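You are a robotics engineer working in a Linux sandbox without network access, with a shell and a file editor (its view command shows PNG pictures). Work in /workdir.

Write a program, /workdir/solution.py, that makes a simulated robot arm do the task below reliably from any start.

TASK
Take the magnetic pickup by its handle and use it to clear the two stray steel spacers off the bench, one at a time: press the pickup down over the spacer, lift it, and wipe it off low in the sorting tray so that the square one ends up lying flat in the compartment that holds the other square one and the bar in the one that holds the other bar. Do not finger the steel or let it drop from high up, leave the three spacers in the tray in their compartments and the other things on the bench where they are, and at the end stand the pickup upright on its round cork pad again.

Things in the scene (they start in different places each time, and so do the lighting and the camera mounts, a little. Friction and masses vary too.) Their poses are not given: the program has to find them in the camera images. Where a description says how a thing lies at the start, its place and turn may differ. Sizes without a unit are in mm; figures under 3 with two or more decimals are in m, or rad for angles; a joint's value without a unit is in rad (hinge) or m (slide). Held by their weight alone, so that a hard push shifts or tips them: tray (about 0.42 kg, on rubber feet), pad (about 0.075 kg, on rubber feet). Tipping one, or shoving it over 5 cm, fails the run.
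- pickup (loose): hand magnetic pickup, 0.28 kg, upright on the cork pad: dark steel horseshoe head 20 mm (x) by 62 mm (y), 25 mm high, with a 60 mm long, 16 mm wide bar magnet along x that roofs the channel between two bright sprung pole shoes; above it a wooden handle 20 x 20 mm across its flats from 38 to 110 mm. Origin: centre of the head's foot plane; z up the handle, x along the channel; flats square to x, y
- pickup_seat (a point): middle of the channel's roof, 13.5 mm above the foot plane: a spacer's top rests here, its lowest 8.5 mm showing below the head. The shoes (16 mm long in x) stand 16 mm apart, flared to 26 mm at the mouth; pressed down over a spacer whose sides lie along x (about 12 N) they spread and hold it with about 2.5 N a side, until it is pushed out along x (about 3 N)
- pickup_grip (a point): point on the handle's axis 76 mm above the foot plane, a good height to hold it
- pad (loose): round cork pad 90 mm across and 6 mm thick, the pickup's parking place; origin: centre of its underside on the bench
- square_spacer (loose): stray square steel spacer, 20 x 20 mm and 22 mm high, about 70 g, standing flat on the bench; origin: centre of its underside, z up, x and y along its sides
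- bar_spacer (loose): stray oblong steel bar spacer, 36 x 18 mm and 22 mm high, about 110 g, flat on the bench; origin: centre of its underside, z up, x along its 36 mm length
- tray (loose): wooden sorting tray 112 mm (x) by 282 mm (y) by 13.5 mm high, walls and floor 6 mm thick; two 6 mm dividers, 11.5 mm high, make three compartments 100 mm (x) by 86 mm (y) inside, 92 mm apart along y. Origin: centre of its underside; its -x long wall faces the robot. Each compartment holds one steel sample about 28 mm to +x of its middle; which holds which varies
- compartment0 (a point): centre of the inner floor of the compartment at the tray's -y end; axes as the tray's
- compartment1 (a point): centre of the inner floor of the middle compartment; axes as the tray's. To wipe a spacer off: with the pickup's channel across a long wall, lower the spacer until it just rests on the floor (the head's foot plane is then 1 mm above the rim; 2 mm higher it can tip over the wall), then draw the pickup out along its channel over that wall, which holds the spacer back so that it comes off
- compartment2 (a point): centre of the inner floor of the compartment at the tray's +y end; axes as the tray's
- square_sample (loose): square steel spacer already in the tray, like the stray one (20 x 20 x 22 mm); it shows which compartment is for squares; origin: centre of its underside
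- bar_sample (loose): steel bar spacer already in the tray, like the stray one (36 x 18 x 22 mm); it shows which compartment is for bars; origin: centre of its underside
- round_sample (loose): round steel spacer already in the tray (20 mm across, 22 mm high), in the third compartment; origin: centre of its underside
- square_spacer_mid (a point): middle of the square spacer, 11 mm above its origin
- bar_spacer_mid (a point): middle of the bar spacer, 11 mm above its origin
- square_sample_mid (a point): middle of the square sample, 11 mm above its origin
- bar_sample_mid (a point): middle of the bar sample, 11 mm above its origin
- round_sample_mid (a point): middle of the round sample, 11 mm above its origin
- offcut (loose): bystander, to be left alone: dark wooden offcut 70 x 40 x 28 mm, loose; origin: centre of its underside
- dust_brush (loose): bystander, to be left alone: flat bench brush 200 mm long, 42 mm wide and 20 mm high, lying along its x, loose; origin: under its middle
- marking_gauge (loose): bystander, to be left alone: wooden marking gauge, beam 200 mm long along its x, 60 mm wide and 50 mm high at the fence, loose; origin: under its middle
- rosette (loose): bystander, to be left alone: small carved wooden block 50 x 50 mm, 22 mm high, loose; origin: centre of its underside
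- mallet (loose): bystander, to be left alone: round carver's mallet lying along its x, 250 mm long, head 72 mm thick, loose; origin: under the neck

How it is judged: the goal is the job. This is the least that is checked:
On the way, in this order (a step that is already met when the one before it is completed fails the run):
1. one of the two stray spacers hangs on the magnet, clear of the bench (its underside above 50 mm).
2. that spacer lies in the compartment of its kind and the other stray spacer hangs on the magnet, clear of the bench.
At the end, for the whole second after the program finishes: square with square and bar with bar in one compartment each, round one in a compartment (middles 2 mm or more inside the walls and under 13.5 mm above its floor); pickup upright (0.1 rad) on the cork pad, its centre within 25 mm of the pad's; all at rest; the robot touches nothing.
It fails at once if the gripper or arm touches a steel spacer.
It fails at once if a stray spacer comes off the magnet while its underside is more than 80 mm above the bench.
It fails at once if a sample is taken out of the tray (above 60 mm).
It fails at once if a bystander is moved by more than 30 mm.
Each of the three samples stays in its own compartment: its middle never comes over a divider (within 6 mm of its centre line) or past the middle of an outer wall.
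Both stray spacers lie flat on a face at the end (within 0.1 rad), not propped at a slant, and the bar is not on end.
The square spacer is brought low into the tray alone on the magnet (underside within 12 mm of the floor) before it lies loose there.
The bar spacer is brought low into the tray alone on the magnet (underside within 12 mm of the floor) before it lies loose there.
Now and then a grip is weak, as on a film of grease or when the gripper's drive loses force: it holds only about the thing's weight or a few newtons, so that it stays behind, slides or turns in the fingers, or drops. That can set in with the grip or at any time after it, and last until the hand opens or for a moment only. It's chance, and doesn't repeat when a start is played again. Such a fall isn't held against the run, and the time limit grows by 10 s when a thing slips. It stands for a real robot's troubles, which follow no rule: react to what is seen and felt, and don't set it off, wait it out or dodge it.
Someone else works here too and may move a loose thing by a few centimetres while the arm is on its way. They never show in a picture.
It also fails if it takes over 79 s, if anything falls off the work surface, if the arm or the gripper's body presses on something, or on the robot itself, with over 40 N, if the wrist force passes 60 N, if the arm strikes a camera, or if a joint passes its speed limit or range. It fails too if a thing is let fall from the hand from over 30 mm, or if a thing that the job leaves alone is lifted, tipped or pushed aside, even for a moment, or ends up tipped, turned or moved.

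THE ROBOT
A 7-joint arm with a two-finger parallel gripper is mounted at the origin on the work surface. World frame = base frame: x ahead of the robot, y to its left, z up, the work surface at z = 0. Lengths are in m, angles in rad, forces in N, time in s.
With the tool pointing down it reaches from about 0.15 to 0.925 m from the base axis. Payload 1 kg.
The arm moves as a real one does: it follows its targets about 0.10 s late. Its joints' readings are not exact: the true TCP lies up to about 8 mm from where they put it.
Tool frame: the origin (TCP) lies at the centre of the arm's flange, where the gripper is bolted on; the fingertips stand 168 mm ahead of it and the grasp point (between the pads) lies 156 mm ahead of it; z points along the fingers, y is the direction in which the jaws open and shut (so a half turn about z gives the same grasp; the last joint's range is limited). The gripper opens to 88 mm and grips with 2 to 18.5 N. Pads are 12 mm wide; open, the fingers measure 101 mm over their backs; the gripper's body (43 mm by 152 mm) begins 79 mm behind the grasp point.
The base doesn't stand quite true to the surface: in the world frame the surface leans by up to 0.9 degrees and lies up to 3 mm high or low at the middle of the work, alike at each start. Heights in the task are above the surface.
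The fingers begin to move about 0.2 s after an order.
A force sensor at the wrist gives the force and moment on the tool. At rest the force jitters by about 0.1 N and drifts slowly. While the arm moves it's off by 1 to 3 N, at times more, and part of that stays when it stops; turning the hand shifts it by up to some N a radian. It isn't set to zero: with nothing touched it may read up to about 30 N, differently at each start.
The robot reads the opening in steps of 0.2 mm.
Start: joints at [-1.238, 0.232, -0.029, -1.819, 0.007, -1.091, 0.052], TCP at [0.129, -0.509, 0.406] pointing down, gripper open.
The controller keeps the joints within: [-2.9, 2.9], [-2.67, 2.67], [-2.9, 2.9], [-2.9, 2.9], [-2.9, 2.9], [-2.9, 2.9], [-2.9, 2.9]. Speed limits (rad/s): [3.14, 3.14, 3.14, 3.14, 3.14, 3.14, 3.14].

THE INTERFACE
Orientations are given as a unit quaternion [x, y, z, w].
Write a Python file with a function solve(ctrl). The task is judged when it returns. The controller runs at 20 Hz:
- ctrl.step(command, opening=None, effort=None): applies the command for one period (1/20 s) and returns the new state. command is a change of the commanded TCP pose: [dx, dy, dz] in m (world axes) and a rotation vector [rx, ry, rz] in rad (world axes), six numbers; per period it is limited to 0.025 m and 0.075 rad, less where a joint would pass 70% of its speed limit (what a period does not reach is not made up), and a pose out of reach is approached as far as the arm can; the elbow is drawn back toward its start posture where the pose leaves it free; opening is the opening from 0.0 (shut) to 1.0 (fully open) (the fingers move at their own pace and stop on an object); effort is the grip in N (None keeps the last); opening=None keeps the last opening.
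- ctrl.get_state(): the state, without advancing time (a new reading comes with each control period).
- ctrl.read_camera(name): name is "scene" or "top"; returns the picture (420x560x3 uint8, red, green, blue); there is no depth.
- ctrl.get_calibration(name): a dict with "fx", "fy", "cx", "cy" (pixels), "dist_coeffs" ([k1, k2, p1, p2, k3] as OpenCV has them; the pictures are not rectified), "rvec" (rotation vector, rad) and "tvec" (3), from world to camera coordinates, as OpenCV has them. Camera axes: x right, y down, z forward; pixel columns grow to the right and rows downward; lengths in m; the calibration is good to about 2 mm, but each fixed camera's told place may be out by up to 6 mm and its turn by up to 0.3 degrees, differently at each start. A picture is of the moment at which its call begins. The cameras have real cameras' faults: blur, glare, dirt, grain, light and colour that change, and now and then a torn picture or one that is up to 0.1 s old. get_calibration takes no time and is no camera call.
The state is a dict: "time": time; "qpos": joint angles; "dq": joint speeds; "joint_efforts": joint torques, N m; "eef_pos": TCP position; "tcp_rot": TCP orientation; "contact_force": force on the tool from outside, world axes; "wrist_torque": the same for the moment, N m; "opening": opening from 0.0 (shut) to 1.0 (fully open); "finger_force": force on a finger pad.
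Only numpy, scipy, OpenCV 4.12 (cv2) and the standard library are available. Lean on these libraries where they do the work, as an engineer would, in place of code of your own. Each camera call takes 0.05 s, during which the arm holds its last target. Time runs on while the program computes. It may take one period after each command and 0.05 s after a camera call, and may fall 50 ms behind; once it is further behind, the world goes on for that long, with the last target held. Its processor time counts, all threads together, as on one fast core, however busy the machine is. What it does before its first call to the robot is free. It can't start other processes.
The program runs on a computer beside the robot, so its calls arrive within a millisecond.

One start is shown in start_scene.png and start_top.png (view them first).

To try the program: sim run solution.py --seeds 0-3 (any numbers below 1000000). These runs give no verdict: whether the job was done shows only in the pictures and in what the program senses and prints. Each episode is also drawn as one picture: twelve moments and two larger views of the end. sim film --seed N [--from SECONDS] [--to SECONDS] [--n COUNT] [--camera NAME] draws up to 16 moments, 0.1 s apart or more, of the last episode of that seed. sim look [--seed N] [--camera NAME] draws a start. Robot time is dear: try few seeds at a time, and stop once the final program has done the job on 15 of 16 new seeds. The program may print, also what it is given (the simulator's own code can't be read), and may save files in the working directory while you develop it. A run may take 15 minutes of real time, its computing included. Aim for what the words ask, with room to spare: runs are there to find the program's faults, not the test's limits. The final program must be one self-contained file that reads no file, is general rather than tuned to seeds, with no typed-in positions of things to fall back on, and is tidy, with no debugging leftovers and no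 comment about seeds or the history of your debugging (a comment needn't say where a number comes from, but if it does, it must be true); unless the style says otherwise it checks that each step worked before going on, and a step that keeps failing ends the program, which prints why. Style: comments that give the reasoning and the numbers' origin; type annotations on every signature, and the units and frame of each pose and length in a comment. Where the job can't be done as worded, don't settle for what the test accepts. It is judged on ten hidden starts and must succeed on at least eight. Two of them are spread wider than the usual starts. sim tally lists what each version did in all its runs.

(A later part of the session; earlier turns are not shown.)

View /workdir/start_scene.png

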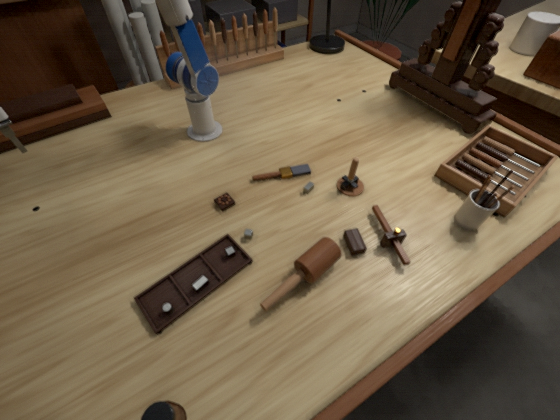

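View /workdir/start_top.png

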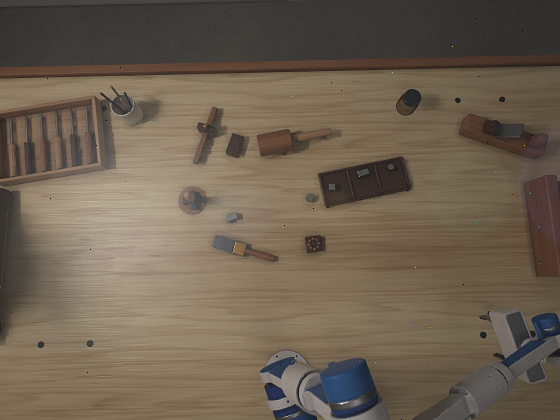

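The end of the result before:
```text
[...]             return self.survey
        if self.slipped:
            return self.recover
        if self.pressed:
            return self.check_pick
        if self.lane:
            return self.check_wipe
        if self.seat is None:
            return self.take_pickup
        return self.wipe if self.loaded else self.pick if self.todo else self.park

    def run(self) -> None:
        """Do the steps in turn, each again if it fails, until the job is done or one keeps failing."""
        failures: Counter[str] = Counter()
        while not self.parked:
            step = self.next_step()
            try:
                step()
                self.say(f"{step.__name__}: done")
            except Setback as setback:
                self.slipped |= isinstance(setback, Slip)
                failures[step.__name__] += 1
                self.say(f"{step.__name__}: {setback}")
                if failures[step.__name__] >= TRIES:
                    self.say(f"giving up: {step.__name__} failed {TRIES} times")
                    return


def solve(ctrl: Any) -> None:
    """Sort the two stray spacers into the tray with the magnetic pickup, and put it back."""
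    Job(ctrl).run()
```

```bash
cd /workdir; sed -n 250,350p src/d_job.py
```

```bash
cd /workdir; sed -n 290,453p src/a_vision.py; sed -n 1,25p src/b_world.py
```

View /workdir/pics/film_15_3.png

```bash
cd /workdir; cat pl.py; sim tally; grep -v -E "0.6 s  DBG (.* sample|pad)" out.txt | sed 's/array//g; s/np.float64//g' | cut -c1-200 | sed -n 45,130p
```

```text
    def grip(self) -> None:
        """Close on the handle."""
        self.arm.close()
        gap, force = self.arm.gap, self.arm.state["finger_force"]
        if not 0.018 < gap < 0.022 or self.arm.weak:
            self.arm.hold(8, OPEN)
            raise Setback(f"no good grip on the handle's flats: {gap * 1e3:.0f} mm, {force:.0f} N")
        self.seat = Seat(np.zeros(2))
        self.things.pop("pickup", None)

    def pad_under(self, xy: Array) -> Array | None:
        """The pad's place if `xy` is on it (m, bench frame)."""
        pad = self.things["pad"].xy
        return pad if np.linalg.norm(xy - pad) < 0.04 else None

    def foot_height(self, xy: Array) -> float:
        """Height (m) of the foot of the pickup when it stands at `xy` (m, bench frame), on its spacer if loaded."""
        ground = PAD_H if self.pad_under(xy) is not None else FLOOR if self.world.outside_tray(xy) < 0 else 0.0
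        return ground + SEATED * self.loaded

    def refind_pickup(self, near: Array) -> None:
        """Look for the standing pickup round `near` (m, bench frame) with both cameras."""
        world, pictures = self.world, self.look_from_aside(near, 0.09, near)
        if self.pad_under(near) is not None and not self.loaded:
            world.find_pickup_on_pad(pictures)
            if self.things["pickup"].merit > 0.5:
                return
        cross = sum(cross_score(t) for t in world.tints(pictures, 0.025)) * within(near, 0.09)
        trials = [world.measure_pickup(pictures, xy, self.foot_height(xy), np.radians([0, 45]), self.pad_under(xy))[0]
                  for xy, _ in peaks(cross, 3, 0.03)]
        xy = max(trials, key=lambda thing: thing.merit).xy
        world.orient_pickup(pictures, xy, self.foot_height(xy), self.pad_under(xy))
        self.say(f"DBG refind {xy} {self.things['pickup'].merit:.2f}")
        if self.things["pickup"].merit < 0.45:
            raise Setback("the pickup is not to be seen standing upright")

    def take_pickup(self) -> None:
        """Take the standing pickup low on its handle, the jaws along its channel.

        That way round the drag of wiping bears on the pads' faces and cannot swing it.
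        """
        arm, pickup = self.arm, self.things["pickup"]
        foot = self.foot_height(pickup.xy)
        self.travel(pickup.xy, pickup.yaw, OPEN)
        pictures = self.sight_hand()
        now = self.world.measure_pickup(pictures, pickup.xy, foot, [pickup.yaw], self.pad_under(pickup.xy),
                                        self.robot_bodies(arm.pose))[0]
        self.say(f"DBG pickup now {(now.xy - pickup.xy).round(4)} merit {now.merit:.2f} dyaw {now.yaw - pickup.yaw:.2f}")
        if not pickup.sights and now.merit > 0.6:  # just put down, and so far known only from the hand
            self.things["pickup"] = now
        elif differs(now, pickup):
            self.refind_pickup(pickup.xy)
            if differs(self.things["pickup"], pickup):
                raise Setback("the pickup is not where it was")
            self.travel(pickup.xy, pickup.yaw, OPEN)
        arm.move(self.things["pickup"].xy)
        zero = arm.hold(2)
        for pose in arm.path(None, foot + HANG, None, 0.15):
            arm.step(pose)
            if arm.wrench[2] - zero[2] > 6.0:
                self.refind_pickup(pickup.xy)
                raise Setback("a finger met something on the way down")
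        arm.hold(1)
        self.grip()
        self.lift()

    def let_go(self, gap: float) -> None:
        """Open the jaws to `gap` (m) round the resting pickup, and note where it stands."""
        arm, across = self.arm, heading(self.arm.goal[3] + np.pi / 2)
        xy = arm.goal[:2] + across * (self.seat.offset @ across)
        self.things["pickup"] = Thing(xy, self.foot_height(xy) + 0.019, arm.goal[3], {}, 1.0)
        self.seat, self.slipped = None, False
        arm.hold(8, gap, firm=False)

    def regrip(self) -> None:
        """Let the resting pickup stand up by itself, take it anew and raise it a hair."""
        self.let_go(0.036)
        self.arm.move(self.things["pickup"].xy, speed=0.1)
        self.grip()
        self.arm.move(height=self.arm.pose[2] + 0.0005)

    def recover(self) -> None:
        """After a slip, stand the pickup down on the nearest bare bench, so that it can be taken anew."""
        arm = self.arm
        arm.hold(2)
        if arm.gap > LOST:
            with suppress(Slip):
                self.sight_hand()
        xy = arm.goal[:2] + self.seat.offset
        if arm.gap > LOST and arm.goal[2] - HANG - self.seat.slide > self.foot_height(xy) + 0.006:  # in the air
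            places = MAP_XY[::4, ::4].reshape(-1, 2)
            places = places[(np.linalg.norm(places - xy, axis=1) < 0.16) & (np.linalg.norm(places, axis=1) > 0.3)]
            score = np.minimum(self.bare_round(places), 0.05) - 0.1 * np.linalg.norm(places - xy, axis=1)
            pad = self.things["pad"].xy
            place = pad if np.linalg.norm(xy - pad) < 0.03 else places[score.argmax()]
            if np.linalg.norm(place - xy) > 0.01:
                self.travel(place - self.seat.offset, arm.goal[3])
            self.touch_down(self.foot_height(place) + self.seat.slide, 0.012, late=0.025)
            if abs(self.seat.tilt) > 0.15:  # so far over that it might fall: bring the hand above its foot
                arm.lower(arm.pose[2] - 0.005, 5.0, arm.hold(3))
                arm.move(arm.goal[:2] + self.seat.offset, speed=0.025)
```

```text
        """Cost of explaining the patch with no body in it."""
        return self.paint(self.ground_terms)[2]


@dataclass
class Fit:
    """Result of fitting; all but `params` have one entry per patch."""

    params: Array
    shifts: Array  # px
    costs: Array
    spreads: Array  # px, standard error of each shift

    @property
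    def cost(self) -> float:
        return float(self.costs.sum())


def fit(patches: Sequence[Patch], build: Callable[[Array], Sequence[Body]], params: Sequence[float] = (),
        steps: Sequence[float] = (), shifts: Array | None = None, rounds: int = 6,
        lenience: float = 30.0) -> Fit:
    """Gauss-Newton fit of the bodies `build(params)` to `patches`.

    The colours of the faces are free. So is a shift of the drawing in each picture, which takes
    up both the bodies' place and that camera's error. `steps` are the sizes of the finite
    differences, each worth about half a pixel. The first rounds widen the robust loss by
    `lenience`, so that a drawing that starts pixels away is still drawn in.
    """
    params, steps = np.array(params, float), np.array(steps, float)
    shifts = np.zeros((len(patches), 2)) if shifts is None else np.array(shifts, float)
    colours = palette(build(params))
    n, total = len(params), len(params) + shifts.size
    best = None
    for turn in range(rounds):
        hessian, gradient, costs = 1e-2 * np.eye(total), np.zeros(total), []
        bodies = build(params)
        nudged = [build(params + step) for step in np.diag(steps)]
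        for k, patch in enumerate(patches):
            share = patch.draw(bodies, shifts[k], colours)
            cover = share[patch.mask]
            used = np.flatnonzero(cover[:, 1:].sum(0) > 0.05) + 1
            slopes = patch.ground_terms[:, 1:3]  # glare changes across a body, too
            design = np.c_[cover[:, used], (1 - cover[:, :1]) * slopes, cover[:, :1] * patch.ground_terms]
            colour, misfit, cost = patch.paint(design)
            weight = 1 / (1 + misfit ** 2 / (4 * max(1.0, lenience * 0.4 ** turn)))
            faces, ground = colour[:len(used)], np.c_[-slopes, patch.ground_terms] @ colour[len(used):]
            changes = [patch.draw(other, shifts[k], colours) - share for other in nudged]
            changes += [-np.gradient(share[..., used], axis=axis) for axis in (1, 0)]
            changes = np.array([c[patch.mask][:, used] if i < n else c[patch.mask] for i, c in enumerate(changes)])
            jacobian = changes @ faces - changes.sum(2, keepdims=True) * ground
            index = np.r_[:n, n + 2 * k, n + 2 * k + 1]
            for channel in range(3):  # eliminate the colours, which follow any change of pose
                both = np.c_[jacobian[..., channel].T, design]
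                weighted = both.T * weight[:, channel]
                normal = weighted @ both
                cross, own = normal[:n + 2, n + 2:], normal[n + 2:, n + 2:] + 0.003 * np.eye(design.shape[1])
                hessian[np.ix_(index, index)] += normal[:n + 2, :n + 2] - cross @ np.linalg.solve(own, cross.T)
                gradient[index] += weighted[:n + 2] @ misfit[:, channel]
            costs.append(cost)
        covariance = np.linalg.inv(hessian)
        if best is None or sum(costs) < best.cost:
            spreads = np.sqrt(np.diag(covariance)[n:].reshape(-1, 2).max(1))
            best = Fit(params, shifts, np.array(costs), spreads)
        move = np.clip(1.4 * covariance @ gradient, -1.5, 1.5)  # reweighted steps fall short
        if np.abs(move).max() < 0.04 and lenience * 0.4 ** turn <= 1:
            break
        params, shifts = params + move[:n] * steps, shifts + move[n:].reshape(-1, 2)
    return best


def best_fit(patches: Sequence[Patch], build: Callable[[Array], Sequence[Body]], starts: Sequence[Sequence[float]],
             steps: Sequence[float], hop: bool = False) -> Fit:
    """`fit` from the most promising of `starts`.

    With `hop` it is also restarted 1.5 px to each side, since a face can lock on to a shadow.
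    """
    best = min((fit(patches, build, start, steps, rounds=4) for start in starts), key=lambda trial: trial.cost)
    shifts = best.shifts
    if hop:
        hops = [best] + [fit(patches, lambda _: build(best.params), shifts=best.shifts + 1.5 * heading(angle),
                             rounds=4, lenience=4) for angle in np.arange(4) * np.pi / 2]
        shifts = [min(hops, key=lambda trial: trial.costs[k]).shifts[k] for k in range(len(patches))]
    return fit(patches, build, best.params, steps, shifts, rounds=5, lenience=1)


# ---------------------------------------------------------------- finding things on the bench
CELL = 0.0025  # m, grid of the bench maps, a little finer than either camera
MAP_X = np.arange(0.17, 0.85, CELL)  # m, bench frame: the part of the bench the arm can work on
MAP_Y = np.arange(-0.60, 0.62, CELL)
MAP_XY = np.stack(np.meshgrid(MAP_X, MAP_Y, indexing="ij"), -1)


def within(xy: Array, radius: float) -> Array:
    """Map of the cells within `radius` of `xy` (m, bench frame)."""
    return np.linalg.norm(MAP_XY - xy, axis=-1) < radius


def rectify(camera: Camera, picture: Array, height: float) -> Array:
    """`picture` resampled on the map grid, in the plane `height` (m) above the bench."""
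    uv = camera.project(np.dstack([MAP_XY, np.full(MAP_XY.shape[:2], height)])).astype(np.float32)
    return cv2.remap(picture, uv, None, cv2.INTER_LINEAR, borderMode=cv2.BORDER_REPLICATE)


def tint_maps(camera: Camera, picture: Array, height: float) -> Array:
    """Maps of how much darker, redder and bluer than the bare bench round it each cell is (log ratios)."""
    flat = rectify(camera, picture, height)
    small = cv2.resize(flat, None, fx=0.25, fy=0.25, interpolation=cv2.INTER_AREA).astype(np.uint8)
    bare = cv2.resize(cv2.medianBlur(small, 31), flat.shape[1::-1]).astype(np.float32)  # 0.3 m window
    ratio = np.log((cv2.GaussianBlur(flat, (0, 0), 0.8) + 8) / (bare + 8))
    r, g, b = np.moveaxis(ratio, 2, 0)
    return np.array([-(r + g + b) / 3, r - g, b - (r + g) / 2])


def peaks(score: Array, count: int, apart: float) -> list[tuple[Array, float]]:
    """Places (m, bench frame) and values of a map's `count` highest peaks, at least `apart` (m) from each other."""
    score, found = score.copy(), []
    for _ in range(count):
        row, col = np.unravel_index(score.argmax(), score.shape)
        found.append((MAP_XY[row, col], float(score[row, col])))
        cv2.circle(score, (int(col), int(row)), int(apart / CELL), float(score.min()), -1)
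    return found


def ring_means(image: Array, radius: float, spot: float, count: int = 8) -> Array:
    """For each cell, the means of `image` in `count` spots (sigma `spot`, m) at `radius` (m) round it."""
    smooth = cv2.GaussianBlur(image, (0, 0), spot / CELL)
    offsets = [np.round(heading(2 * np.pi * k / count) * radius / CELL).astype(int) for k in range(count)]
    return np.array([np.roll(smooth, offset, (0, 1)) for offset in offsets])


def spot_tray(dark: Array, region: Array) -> tuple[Array, float]:
    """Rough place (m) and yaw (rad) of the one big dark rectangle in `region` of a darkness map."""
    small = np.clip(dark, 0, 0.6)[::2, ::2]
    along = np.stack(np.meshgrid(*[np.arange(-34, 35) * 2 * CELL] * 2, indexing="ij"), -1)
    best = (-np.inf, np.zeros(2), 0.0)
    for yaw in np.radians(np.arange(-60, 61, 5)):  # its -x wall faces the robot
        outside = (np.abs(along @ rot2(yaw)) - [0.056, 0.141]).max(-1)
        inner, rim = outside < 0, (outside > 0) & (outside < 0.02)
        score = cv2.filter2D(small, -1, (inner / inner.sum() - 0.7 * rim / rim.sum()).astype(np.float32))
        score *= region[::2, ::2]
        if score.max() > best[0]:
            row, col = np.unravel_index(score.argmax(), score.shape)
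            best = (score.max(), MAP_XY[2 * row, 2 * col], yaw)
    return best[1], best[2]


def pad_score(tints: Array) -> Array:
    """High where a 90 mm disc is redder or darker than the bench just outside it all the way round."""
    stain = tints[1] * 3 + np.clip(tints[0], -0.1, 0.5) * 0.5
    step = np.sort(ring_means(stain, 0.038, 0.003, 16) - ring_means(stain, 0.053, 0.003, 16), 0)
    return step[2:9].mean(0)  # the weaker half, less the spots that the handle or a neighbour covers


def cross_score(tints: Array) -> Array:
    """High on a dark grey spot the size of the pickup's head."""
    dull = tints[2] - tints[1] + 0.3 * tints[0]
    return cv2.GaussianBlur(dull, (0, 0), 0.012 / CELL) - np.median(ring_means(dull, 0.04, 0.004), 0)


def steel_score(tints: Array) -> Array:
    """High on spacer-sized spots that are bluer (greyer) than nearly all of their surroundings."""
    grey = tints[2] - 0.5 * tints[1]
    around = np.sort(ring_means(grey, 0.026, 0.004, 12), 0)
    return cv2.GaussianBlur(grey, (0, 0), 0.005 / CELL) - around[-3]


# ---------------------------------------------------------------- what is where
REACH = 0.84  # m from the base axis; things are not looked for farther out
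Pictures = dict[str, Array]  # by camera name


@dataclass(eq=False)
class Thing:
    """Something that was seen. Its place is worked out anew whenever the cameras are corrected."""

    xy: Array  # m, bench frame
    height: float  # m above the bench, of the point on its axis that `sights` refer to
    yaw: float  # rad, world
    sights: dict[str, tuple[Array, float]]  # by camera: the pixel and its sigma (px)
    merit: float  # share of the variation round it in the pictures that its shape explains

    @property
    def point(self) -> Array:
        return np.r_[self.xy, self.height]


class World:
    """The cameras and the things, kept consistent with each other and with the arm's readings.
```

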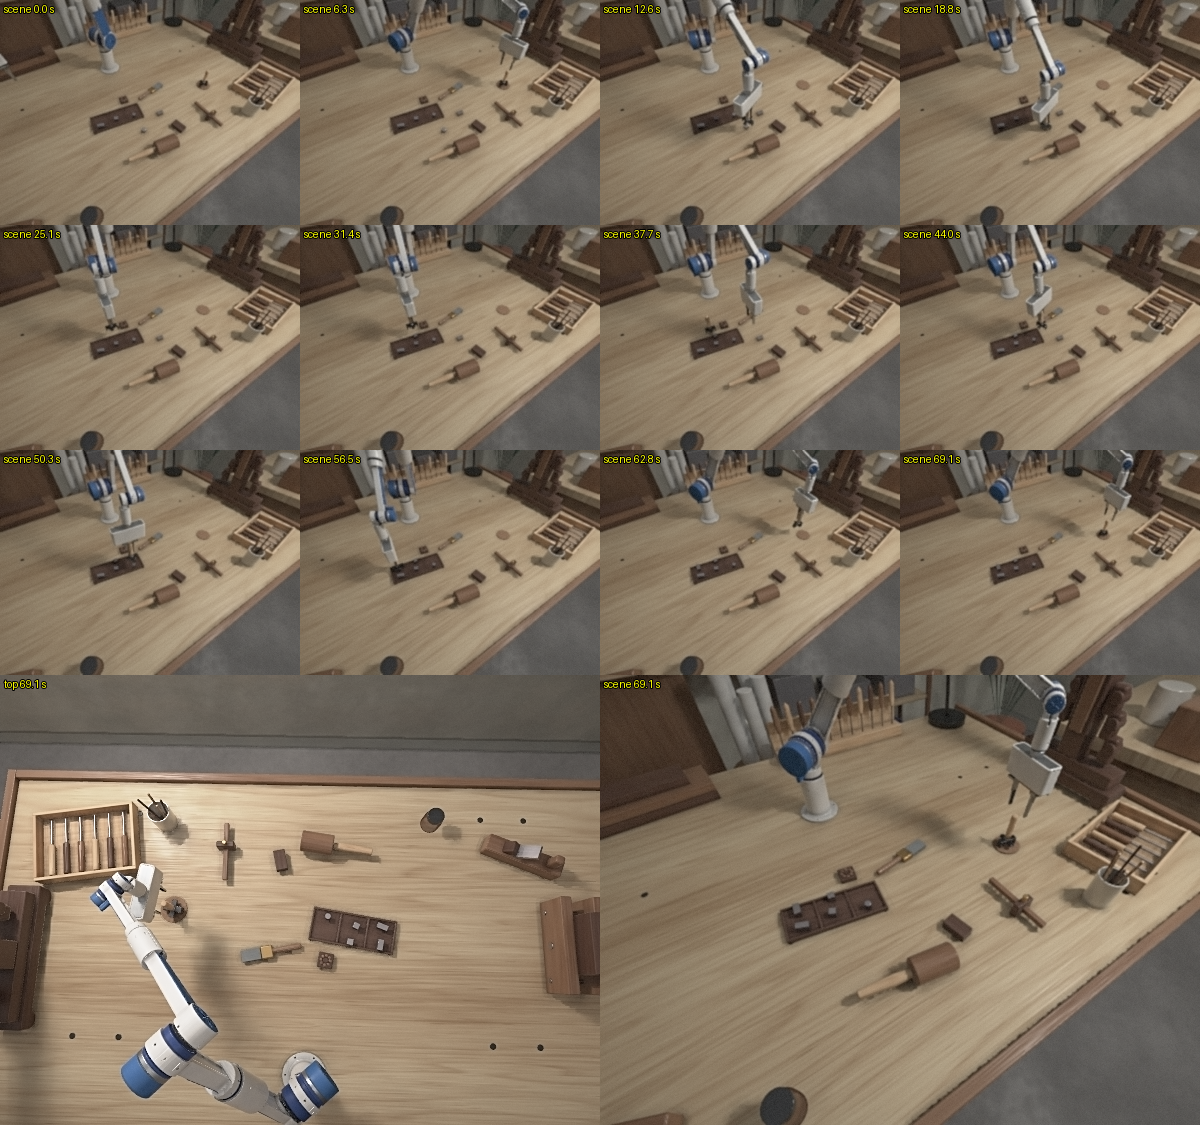

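```text
import pickle,sys
from lib import *
def load(tag):
    d=pickle.load(open(f'exp/r{tag}.pkl','rb'));R=[]
    for s,op in d['log']:
        A=Arm.__new__(Arm);A.state=s;p=A.pose
        R.append(np.r_[s['time'],p,s['contact_force'],s['wrist_torque'],s['opening']*88,s['finger_force']])
    R=np.array(R);G=np.array(d['goals'])[:len(R)];E=R[:,1:4]-(.8*np.roll(G,2,0)+.2*np.roll(G,1,0))[:,:3]
    return d,np.c_[R,np.clip(E*1e3,-3,3),G[:,4:]*1e3]
def plot(R,t0=0,t1=1e9):
    R=R[(R[:,0]>=t0)&(R[:,0]<=t1)];t=R[:,0];W=1800;out=[]
    for name,Y in(('foot mm',np.minimum((R[:,3:4]-HANG)*1e3,100)),('err',R[:,13:16]),('trim',R[:,16:19]),('F',R[:,5:8]-R[0,5:8]),('T',R[:,8:11]-R[0,8:11]),('gap,ff',np.minimum(R[:,11:13],25))):
        H=330 if name=='F' else 180;I=np.full((H,W,3),255,np.uint8);lo,hi=Y.min(),Y.max()+1e-6;X=((t-t[0])/(t[-1]-t[0])*(W-1))
        for s in range(int(t[0])+1,int(t[-1])+1):
            x=int((s-t[0])/(t[-1]-t[0])*(W-1));I[:,x]=220;cv2.putText(I,str(s),(x,H-3),0,.35,(0,0,0))
        if name=='F':
            for f in range(-30,40,5):
                if lo<f<hi:I[int((hi-f)/(hi-lo)*(H-10)+5)]=200
        for k in range(Y.shape[1]):cv2.polylines(I,[np.c_[X,(hi-Y[:,k])/(hi-lo)*(H-10)+5].astype(np.int32)],False,[(0,0,255),(0,160,0),(255,0,0)][k],1,cv2.LINE_AA)
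        cv2.putText(I,f'{name} {lo:.2f}..{hi:.2f}',(3,14),0,.5,(0,0,0));I[-1]=0;out.append(I)
    cv2.imwrite('pics/pl.png',np.vstack(out))
def crops(d,ks=None):
    out=[]
    for s,P in d['pics'][1:]:
        A=Arm.__new__(Arm);A.state=s;p=A.pose;c=Camera(d['cal']['scene'],1);x,y=np.round(c.project(np.r_[p[:2],p[2]-.02])).astype(int)-50
        I=cv2.resize(P['scene'][max(y,0):y+100,max(x,0):x+100],(450,450),interpolation=cv2.INTER_CUBIC);cv2.putText(I,'%.1f'%s['time'],(3,18),0,.6,(255,255,255));out.append(I)
    out+=[out[0]*0]*3
    cv2.imwrite('pics/cr.png',np.vstack([np.hstack(out[i:i+4]) for i in range(0,len(out)-3,4)])[...,::-1])
if __name__=='__main__':
    d,R=load(sys.argv[1]);plot(R,*map(float,sys.argv[2:]));crops(d)
version 1, cap.py: 4 runs, on seeds 0-3; peak wrist force 0 N, highest fall 0 mm, largest shift of a thing to be left alone 0 mm
version 2, e1.py: 2 runs, on seeds 0-1; peak wrist force 10 N, highest fall 0 mm, largest shift of a thing to be left alone 0 mm
version 3, e2.py: 1 runs, on seeds 1; peak wrist force 20 N, highest fall 0 mm, largest shift of a thing to be left alone 0 mm
version 4, dev.py: 1 runs, on seeds 1; peak wrist force 20 N, highest fall 2 mm, largest shift of a thing to be left alone 0 mm
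version 5, dev.py: 1 runs, on seeds 1; peak wrist force 12 N, highest fall 1 mm, largest shift of a thing to be left alone 0 mm
version 6, dev.py: 2 runs, on seeds 2-3; peak wrist force 9 N, highest fall 1 mm, largest shift of a thing to be left alone 0 mm
version 7, dev.py: 4 runs, on seeds 2-5; peak wrist force 12 N, highest fall 1 mm, largest shift of a thing to be left alone 0 mm
The program as it stands hasn't run.
     33.8 s  DBG seat [ 1.  -1.1] merit 0.88
     33.8 s  pick: done
     35.1 s  DBG refind bar []
     35.1 s  check_pick: done
     36.5 s  DBG hand shift [[-0.    1.07]] merit 0.86 [ 0.504 -0.334  0.115  0.042]
     36.5 s  DBG seat [0.  1.7] merit 0.82
     36.5 s  DBG tray now [(([-0.2,  0.5]), 0.89), (([ 0.3, -0.1]), 0.96), (([-0.3, -0.2]), 0.84), (([-0.3,  0.2]), 0.88), (([ 0.3, -0. ]), 0.95)]
     36.5 s  DBG Lane(start=([ 0.53687168, -0.32994471]), yaw=(3.182788352088189), stroke=0.041, rest=([ 0.52987762, -0.330233  ]), room=0.01004750896511568) tilt 0.8
     39.5 s  DBG floor 0.0005896110574333951
     43.0 s  DBG hand shift [[ 0.19 -0.15]] merit 0.86 [ 0.497 -0.333  0.116  0.041]
     43.0 s  DBG seat [0.3 1.4] merit 0.80
     43.0 s  wipe: done
     44.7 s  DBG left [ 0.0006 -0.0004] merit 0.87 dyaw -0.043
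     44.7 s  check_wipe: done
     46.4 s  DBG hand shift [[-0.34 -0.8 ]] merit 0.85 [0.609 0.285 0.116 0.04 ]
     46.4 s  DBG seat [ 1.7 -0.6] merit 0.85
     46.4 s  DBG pad now [-0.002  -0.0003] merit 0.80
     49.1 s  DBG pad 0.0006880266836165536
     50.5 s  DBG parked [-0.0045  0.0011] merit 0.83
     50.5 s  park: done
seed 3: ran (69.08 s, 6.72 s of it while the program computed)
  peaks (forces smoothed over 0.04 s; joint_speed as a share of its limit): {'wrist_N': 12.51, 'joint_speed': 0.51}; upsets: ['square_spacer was moved 25 mm at 11.4 s']
  printed:
    tag 32301
      0.6 s  DBG tray [ 0.4597 -0.1543] -9 merit 0.84
      0.6 s  DBG pickup [0.5228 0.4448] 2 merit 0.82
      0.6 s  DBG square [ 0.6163 -0.0717] 24 merit 0.75
      0.6 s  DBG bar [0.5685 0.0622] 83 merit 0.74
      0.6 s  survey: done
      6.9 s  DBG hand shift [[ 0.49 -1.88]] merit 0.80 [ 0.523  0.444  0.141 -3.102]
      6.9 s  DBG pickup now [-0.001   0.0016] merit 0.87 dyaw 0.10
     10.0 s  DBG hand shift [[-0.12  0.29]] merit 0.84 [ 0.528  0.437  0.116 -3.102]
     10.0 s  DBG seat [-1.5 -2.8] merit 0.74
     10.0 s  take_pickup: done
     12.9 s  DBG hand shift [[1.11 1.13]] merit 0.83 [ 0.624 -0.051  0.116 -1.155]
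     12.9 s  DBG seat [ 2.  -0.5] merit 0.53
     12.9 s  DBG wide Seat(offset=([-0.00584185, -0.00200782]), tilt=(0.0068959090597829065), slide=(-0.0006512774797095486)) gain 0.17
     12.9 s  DBG square now [0.0005 0.0053] merit 0.47 dyaw -0.34 room 0.012
     14.8 s  DBG refind square [(([-0.01238573,  0.02125612]), 0.7348561337280061)]
     14.8 s  pick: the square spacer is not where it was
     16.1 s  DBG hand shift [[ 0.04 -0.08]] merit 0.85 [ 0.608 -0.031  0.115 -1.162]
     16.1 s  DBG seat [ 0.1 -4.4] merit 0.65
     16.1 s  DBG wide Seat(offset=([-0.00546562, -0.00213103]), tilt=(0.004980616552357375), slide=(-0.0006512774797095486)) gain 0.03
     16.1 s  DBG square now [ 0.0009 -0.0002] merit 0.78 dyaw 0.00 room 0.012
     19.7 s  DBG press 0.0002 [-2.61919929 -0.02230065 11.36531406  0.02249587  0.57931294 -0.03685257]
     20.9 s  DBG hand shift [[ 0.29 -0.15]] merit 0.85 [ 0.609 -0.053  0.116 -1.162]
     20.9 s  DBG seat [ 0.8 -3.4] merit 0.63
     20.9 s  DBG wide Seat(offset=([-0.00576454, -0.00286593]), tilt=(-0.005616177779245002), slide=(-0.0006512774797095486)) gain 0.06
     20.9 s  pick: done
     22.8 s  DBG refind square []
     22.8 s  check_pick: done
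     24.3 s  DBG hand shift [[-0.64  0.16]] merit 0.88 [ 0.401 -0.145  0.116 -0.159]
     24.3 s  DBG seat [ 2.6 -7.5] merit 0.78
     24.3 s  DBG wide Seat(offset=([ 0.00226185, -0.00854903]), tilt=(-0.013778677126184219), slide=(-0.0006512774797095486)) gain -0.02
     24.3 s  DBG tray now [(([0. , 0.5]), 0.85), (([-0.1,  0. ]), 0.92), (([-0.1, -0.5]), 0.82), (([0.1, 0.1]), 0.83)]
     24.3 s  DBG Lane(start=([ 0.42816411, -0.14717127]), yaw=(2.9833757764704254), stroke=0.033, rest=([ 0.42125154, -0.14606837]), room=0.009938124831901545) tilt 0.5
     27.7 s  DBG floor 0.0003277548671647215
     30.7 s  DBG hand shift [[0.12 0.06]] merit 0.86 [ 0.395 -0.134  0.116 -0.158]
     30.7 s  DBG seat [ 2.  -8.9] merit 0.75
     30.7 s  DBG wide Seat(offset=([ 0.00114451, -0.00956657]), tilt=(-0.012167860326281754), slide=(-0.0006512774797095486)) gain -0.02
     30.7 s  wipe: the pickup has slid -1 mm and swung -1 degrees
     31.6 s  DBG hand shift [[-0.08 -0.15]] merit 0.86 [ 0.395 -0.134  0.115 -0.158]
     31.6 s  DBG seat [ 2.3 -8.5] merit 0.75
     31.6 s  DBG wide Seat(offset=([ 0.00158076, -0.00964104]), tilt=(-0.019987977941940627), slide=(-0.0006512774797095486)) gain -0.01
     35.9 s  recover: done
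     38.2 s  DBG left [0.0014 0.0001] merit 0.79 dyaw -0.001
     38.2 s  check_wipe: done
     39.7 s  DBG hand shift [[-0.42 -0.02]] merit 0.83 [ 0.35  -0.15   0.141 -0.159]
     39.7 s  DBG pickup now [ 0.003 -0.001] merit 0.57 dyaw 0.04
     42.7 s  DBG hand shift [[ 0.19 -0.07]] merit 0.84 [ 0.35  -0.15   0.116 -0.158]
     42.7 s  DBG seat [2.8 0.6] merit 0.70
     42.7 s  take_pickup: done
     45.0 s  DBG hand shift [[ 0.46 -0.57]] merit 0.85 [ 0.55   0.073  0.115 -1.701]
     45.0 s  DBG seat [3.3 3.4] merit 0.83
     45.0 s  DBG bar now [0.0008 0.0001] merit 0.79 dyaw 0.03 room 0.012
     48.1 s  DBG press 0.0007 [-2.99879703  0.60124127 14.46944844  0.09323227  0.61536836  0.01882745]
     49.4 s  DBG hand shift [[-0.05  0.13]] merit 0.83 [ 0.564  0.06   0.116 -1.701]
     49.4 s  DBG seat [1.5 2.6] merit 0.81
     49.4 s  pick: done
     50.9 s  DBG refind bar []
     50.9 s  check_pick: done
     53.1 s  DBG hand shift [[-0.43  0.99]] merit 0.88 [ 0.386 -0.241  0.116 -0.158]
     53.1 s  DBG seat [1.2 3.1] merit 0.73
     53.1 s  DBG tray now [(([-0. ,  0.2]), 0.87), (([0.1, 0.1]), 0.89), (([-0.1, -0.3]), 0.86), (([0.2, 0.2]), 0.83), (([ 0.6, -0.4]), 0.89)]
     53.1 s  DBG Lane(start=([ 0.41869116, -0.2443853 ]), yaw=(2.9833757764704254), stroke=0.041, rest=([ 0.41177859, -0.2432824 ]), room=0.012631061710307324) tilt 0.1
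     56.1 s  DBG floor 0.0008653647522822994
```

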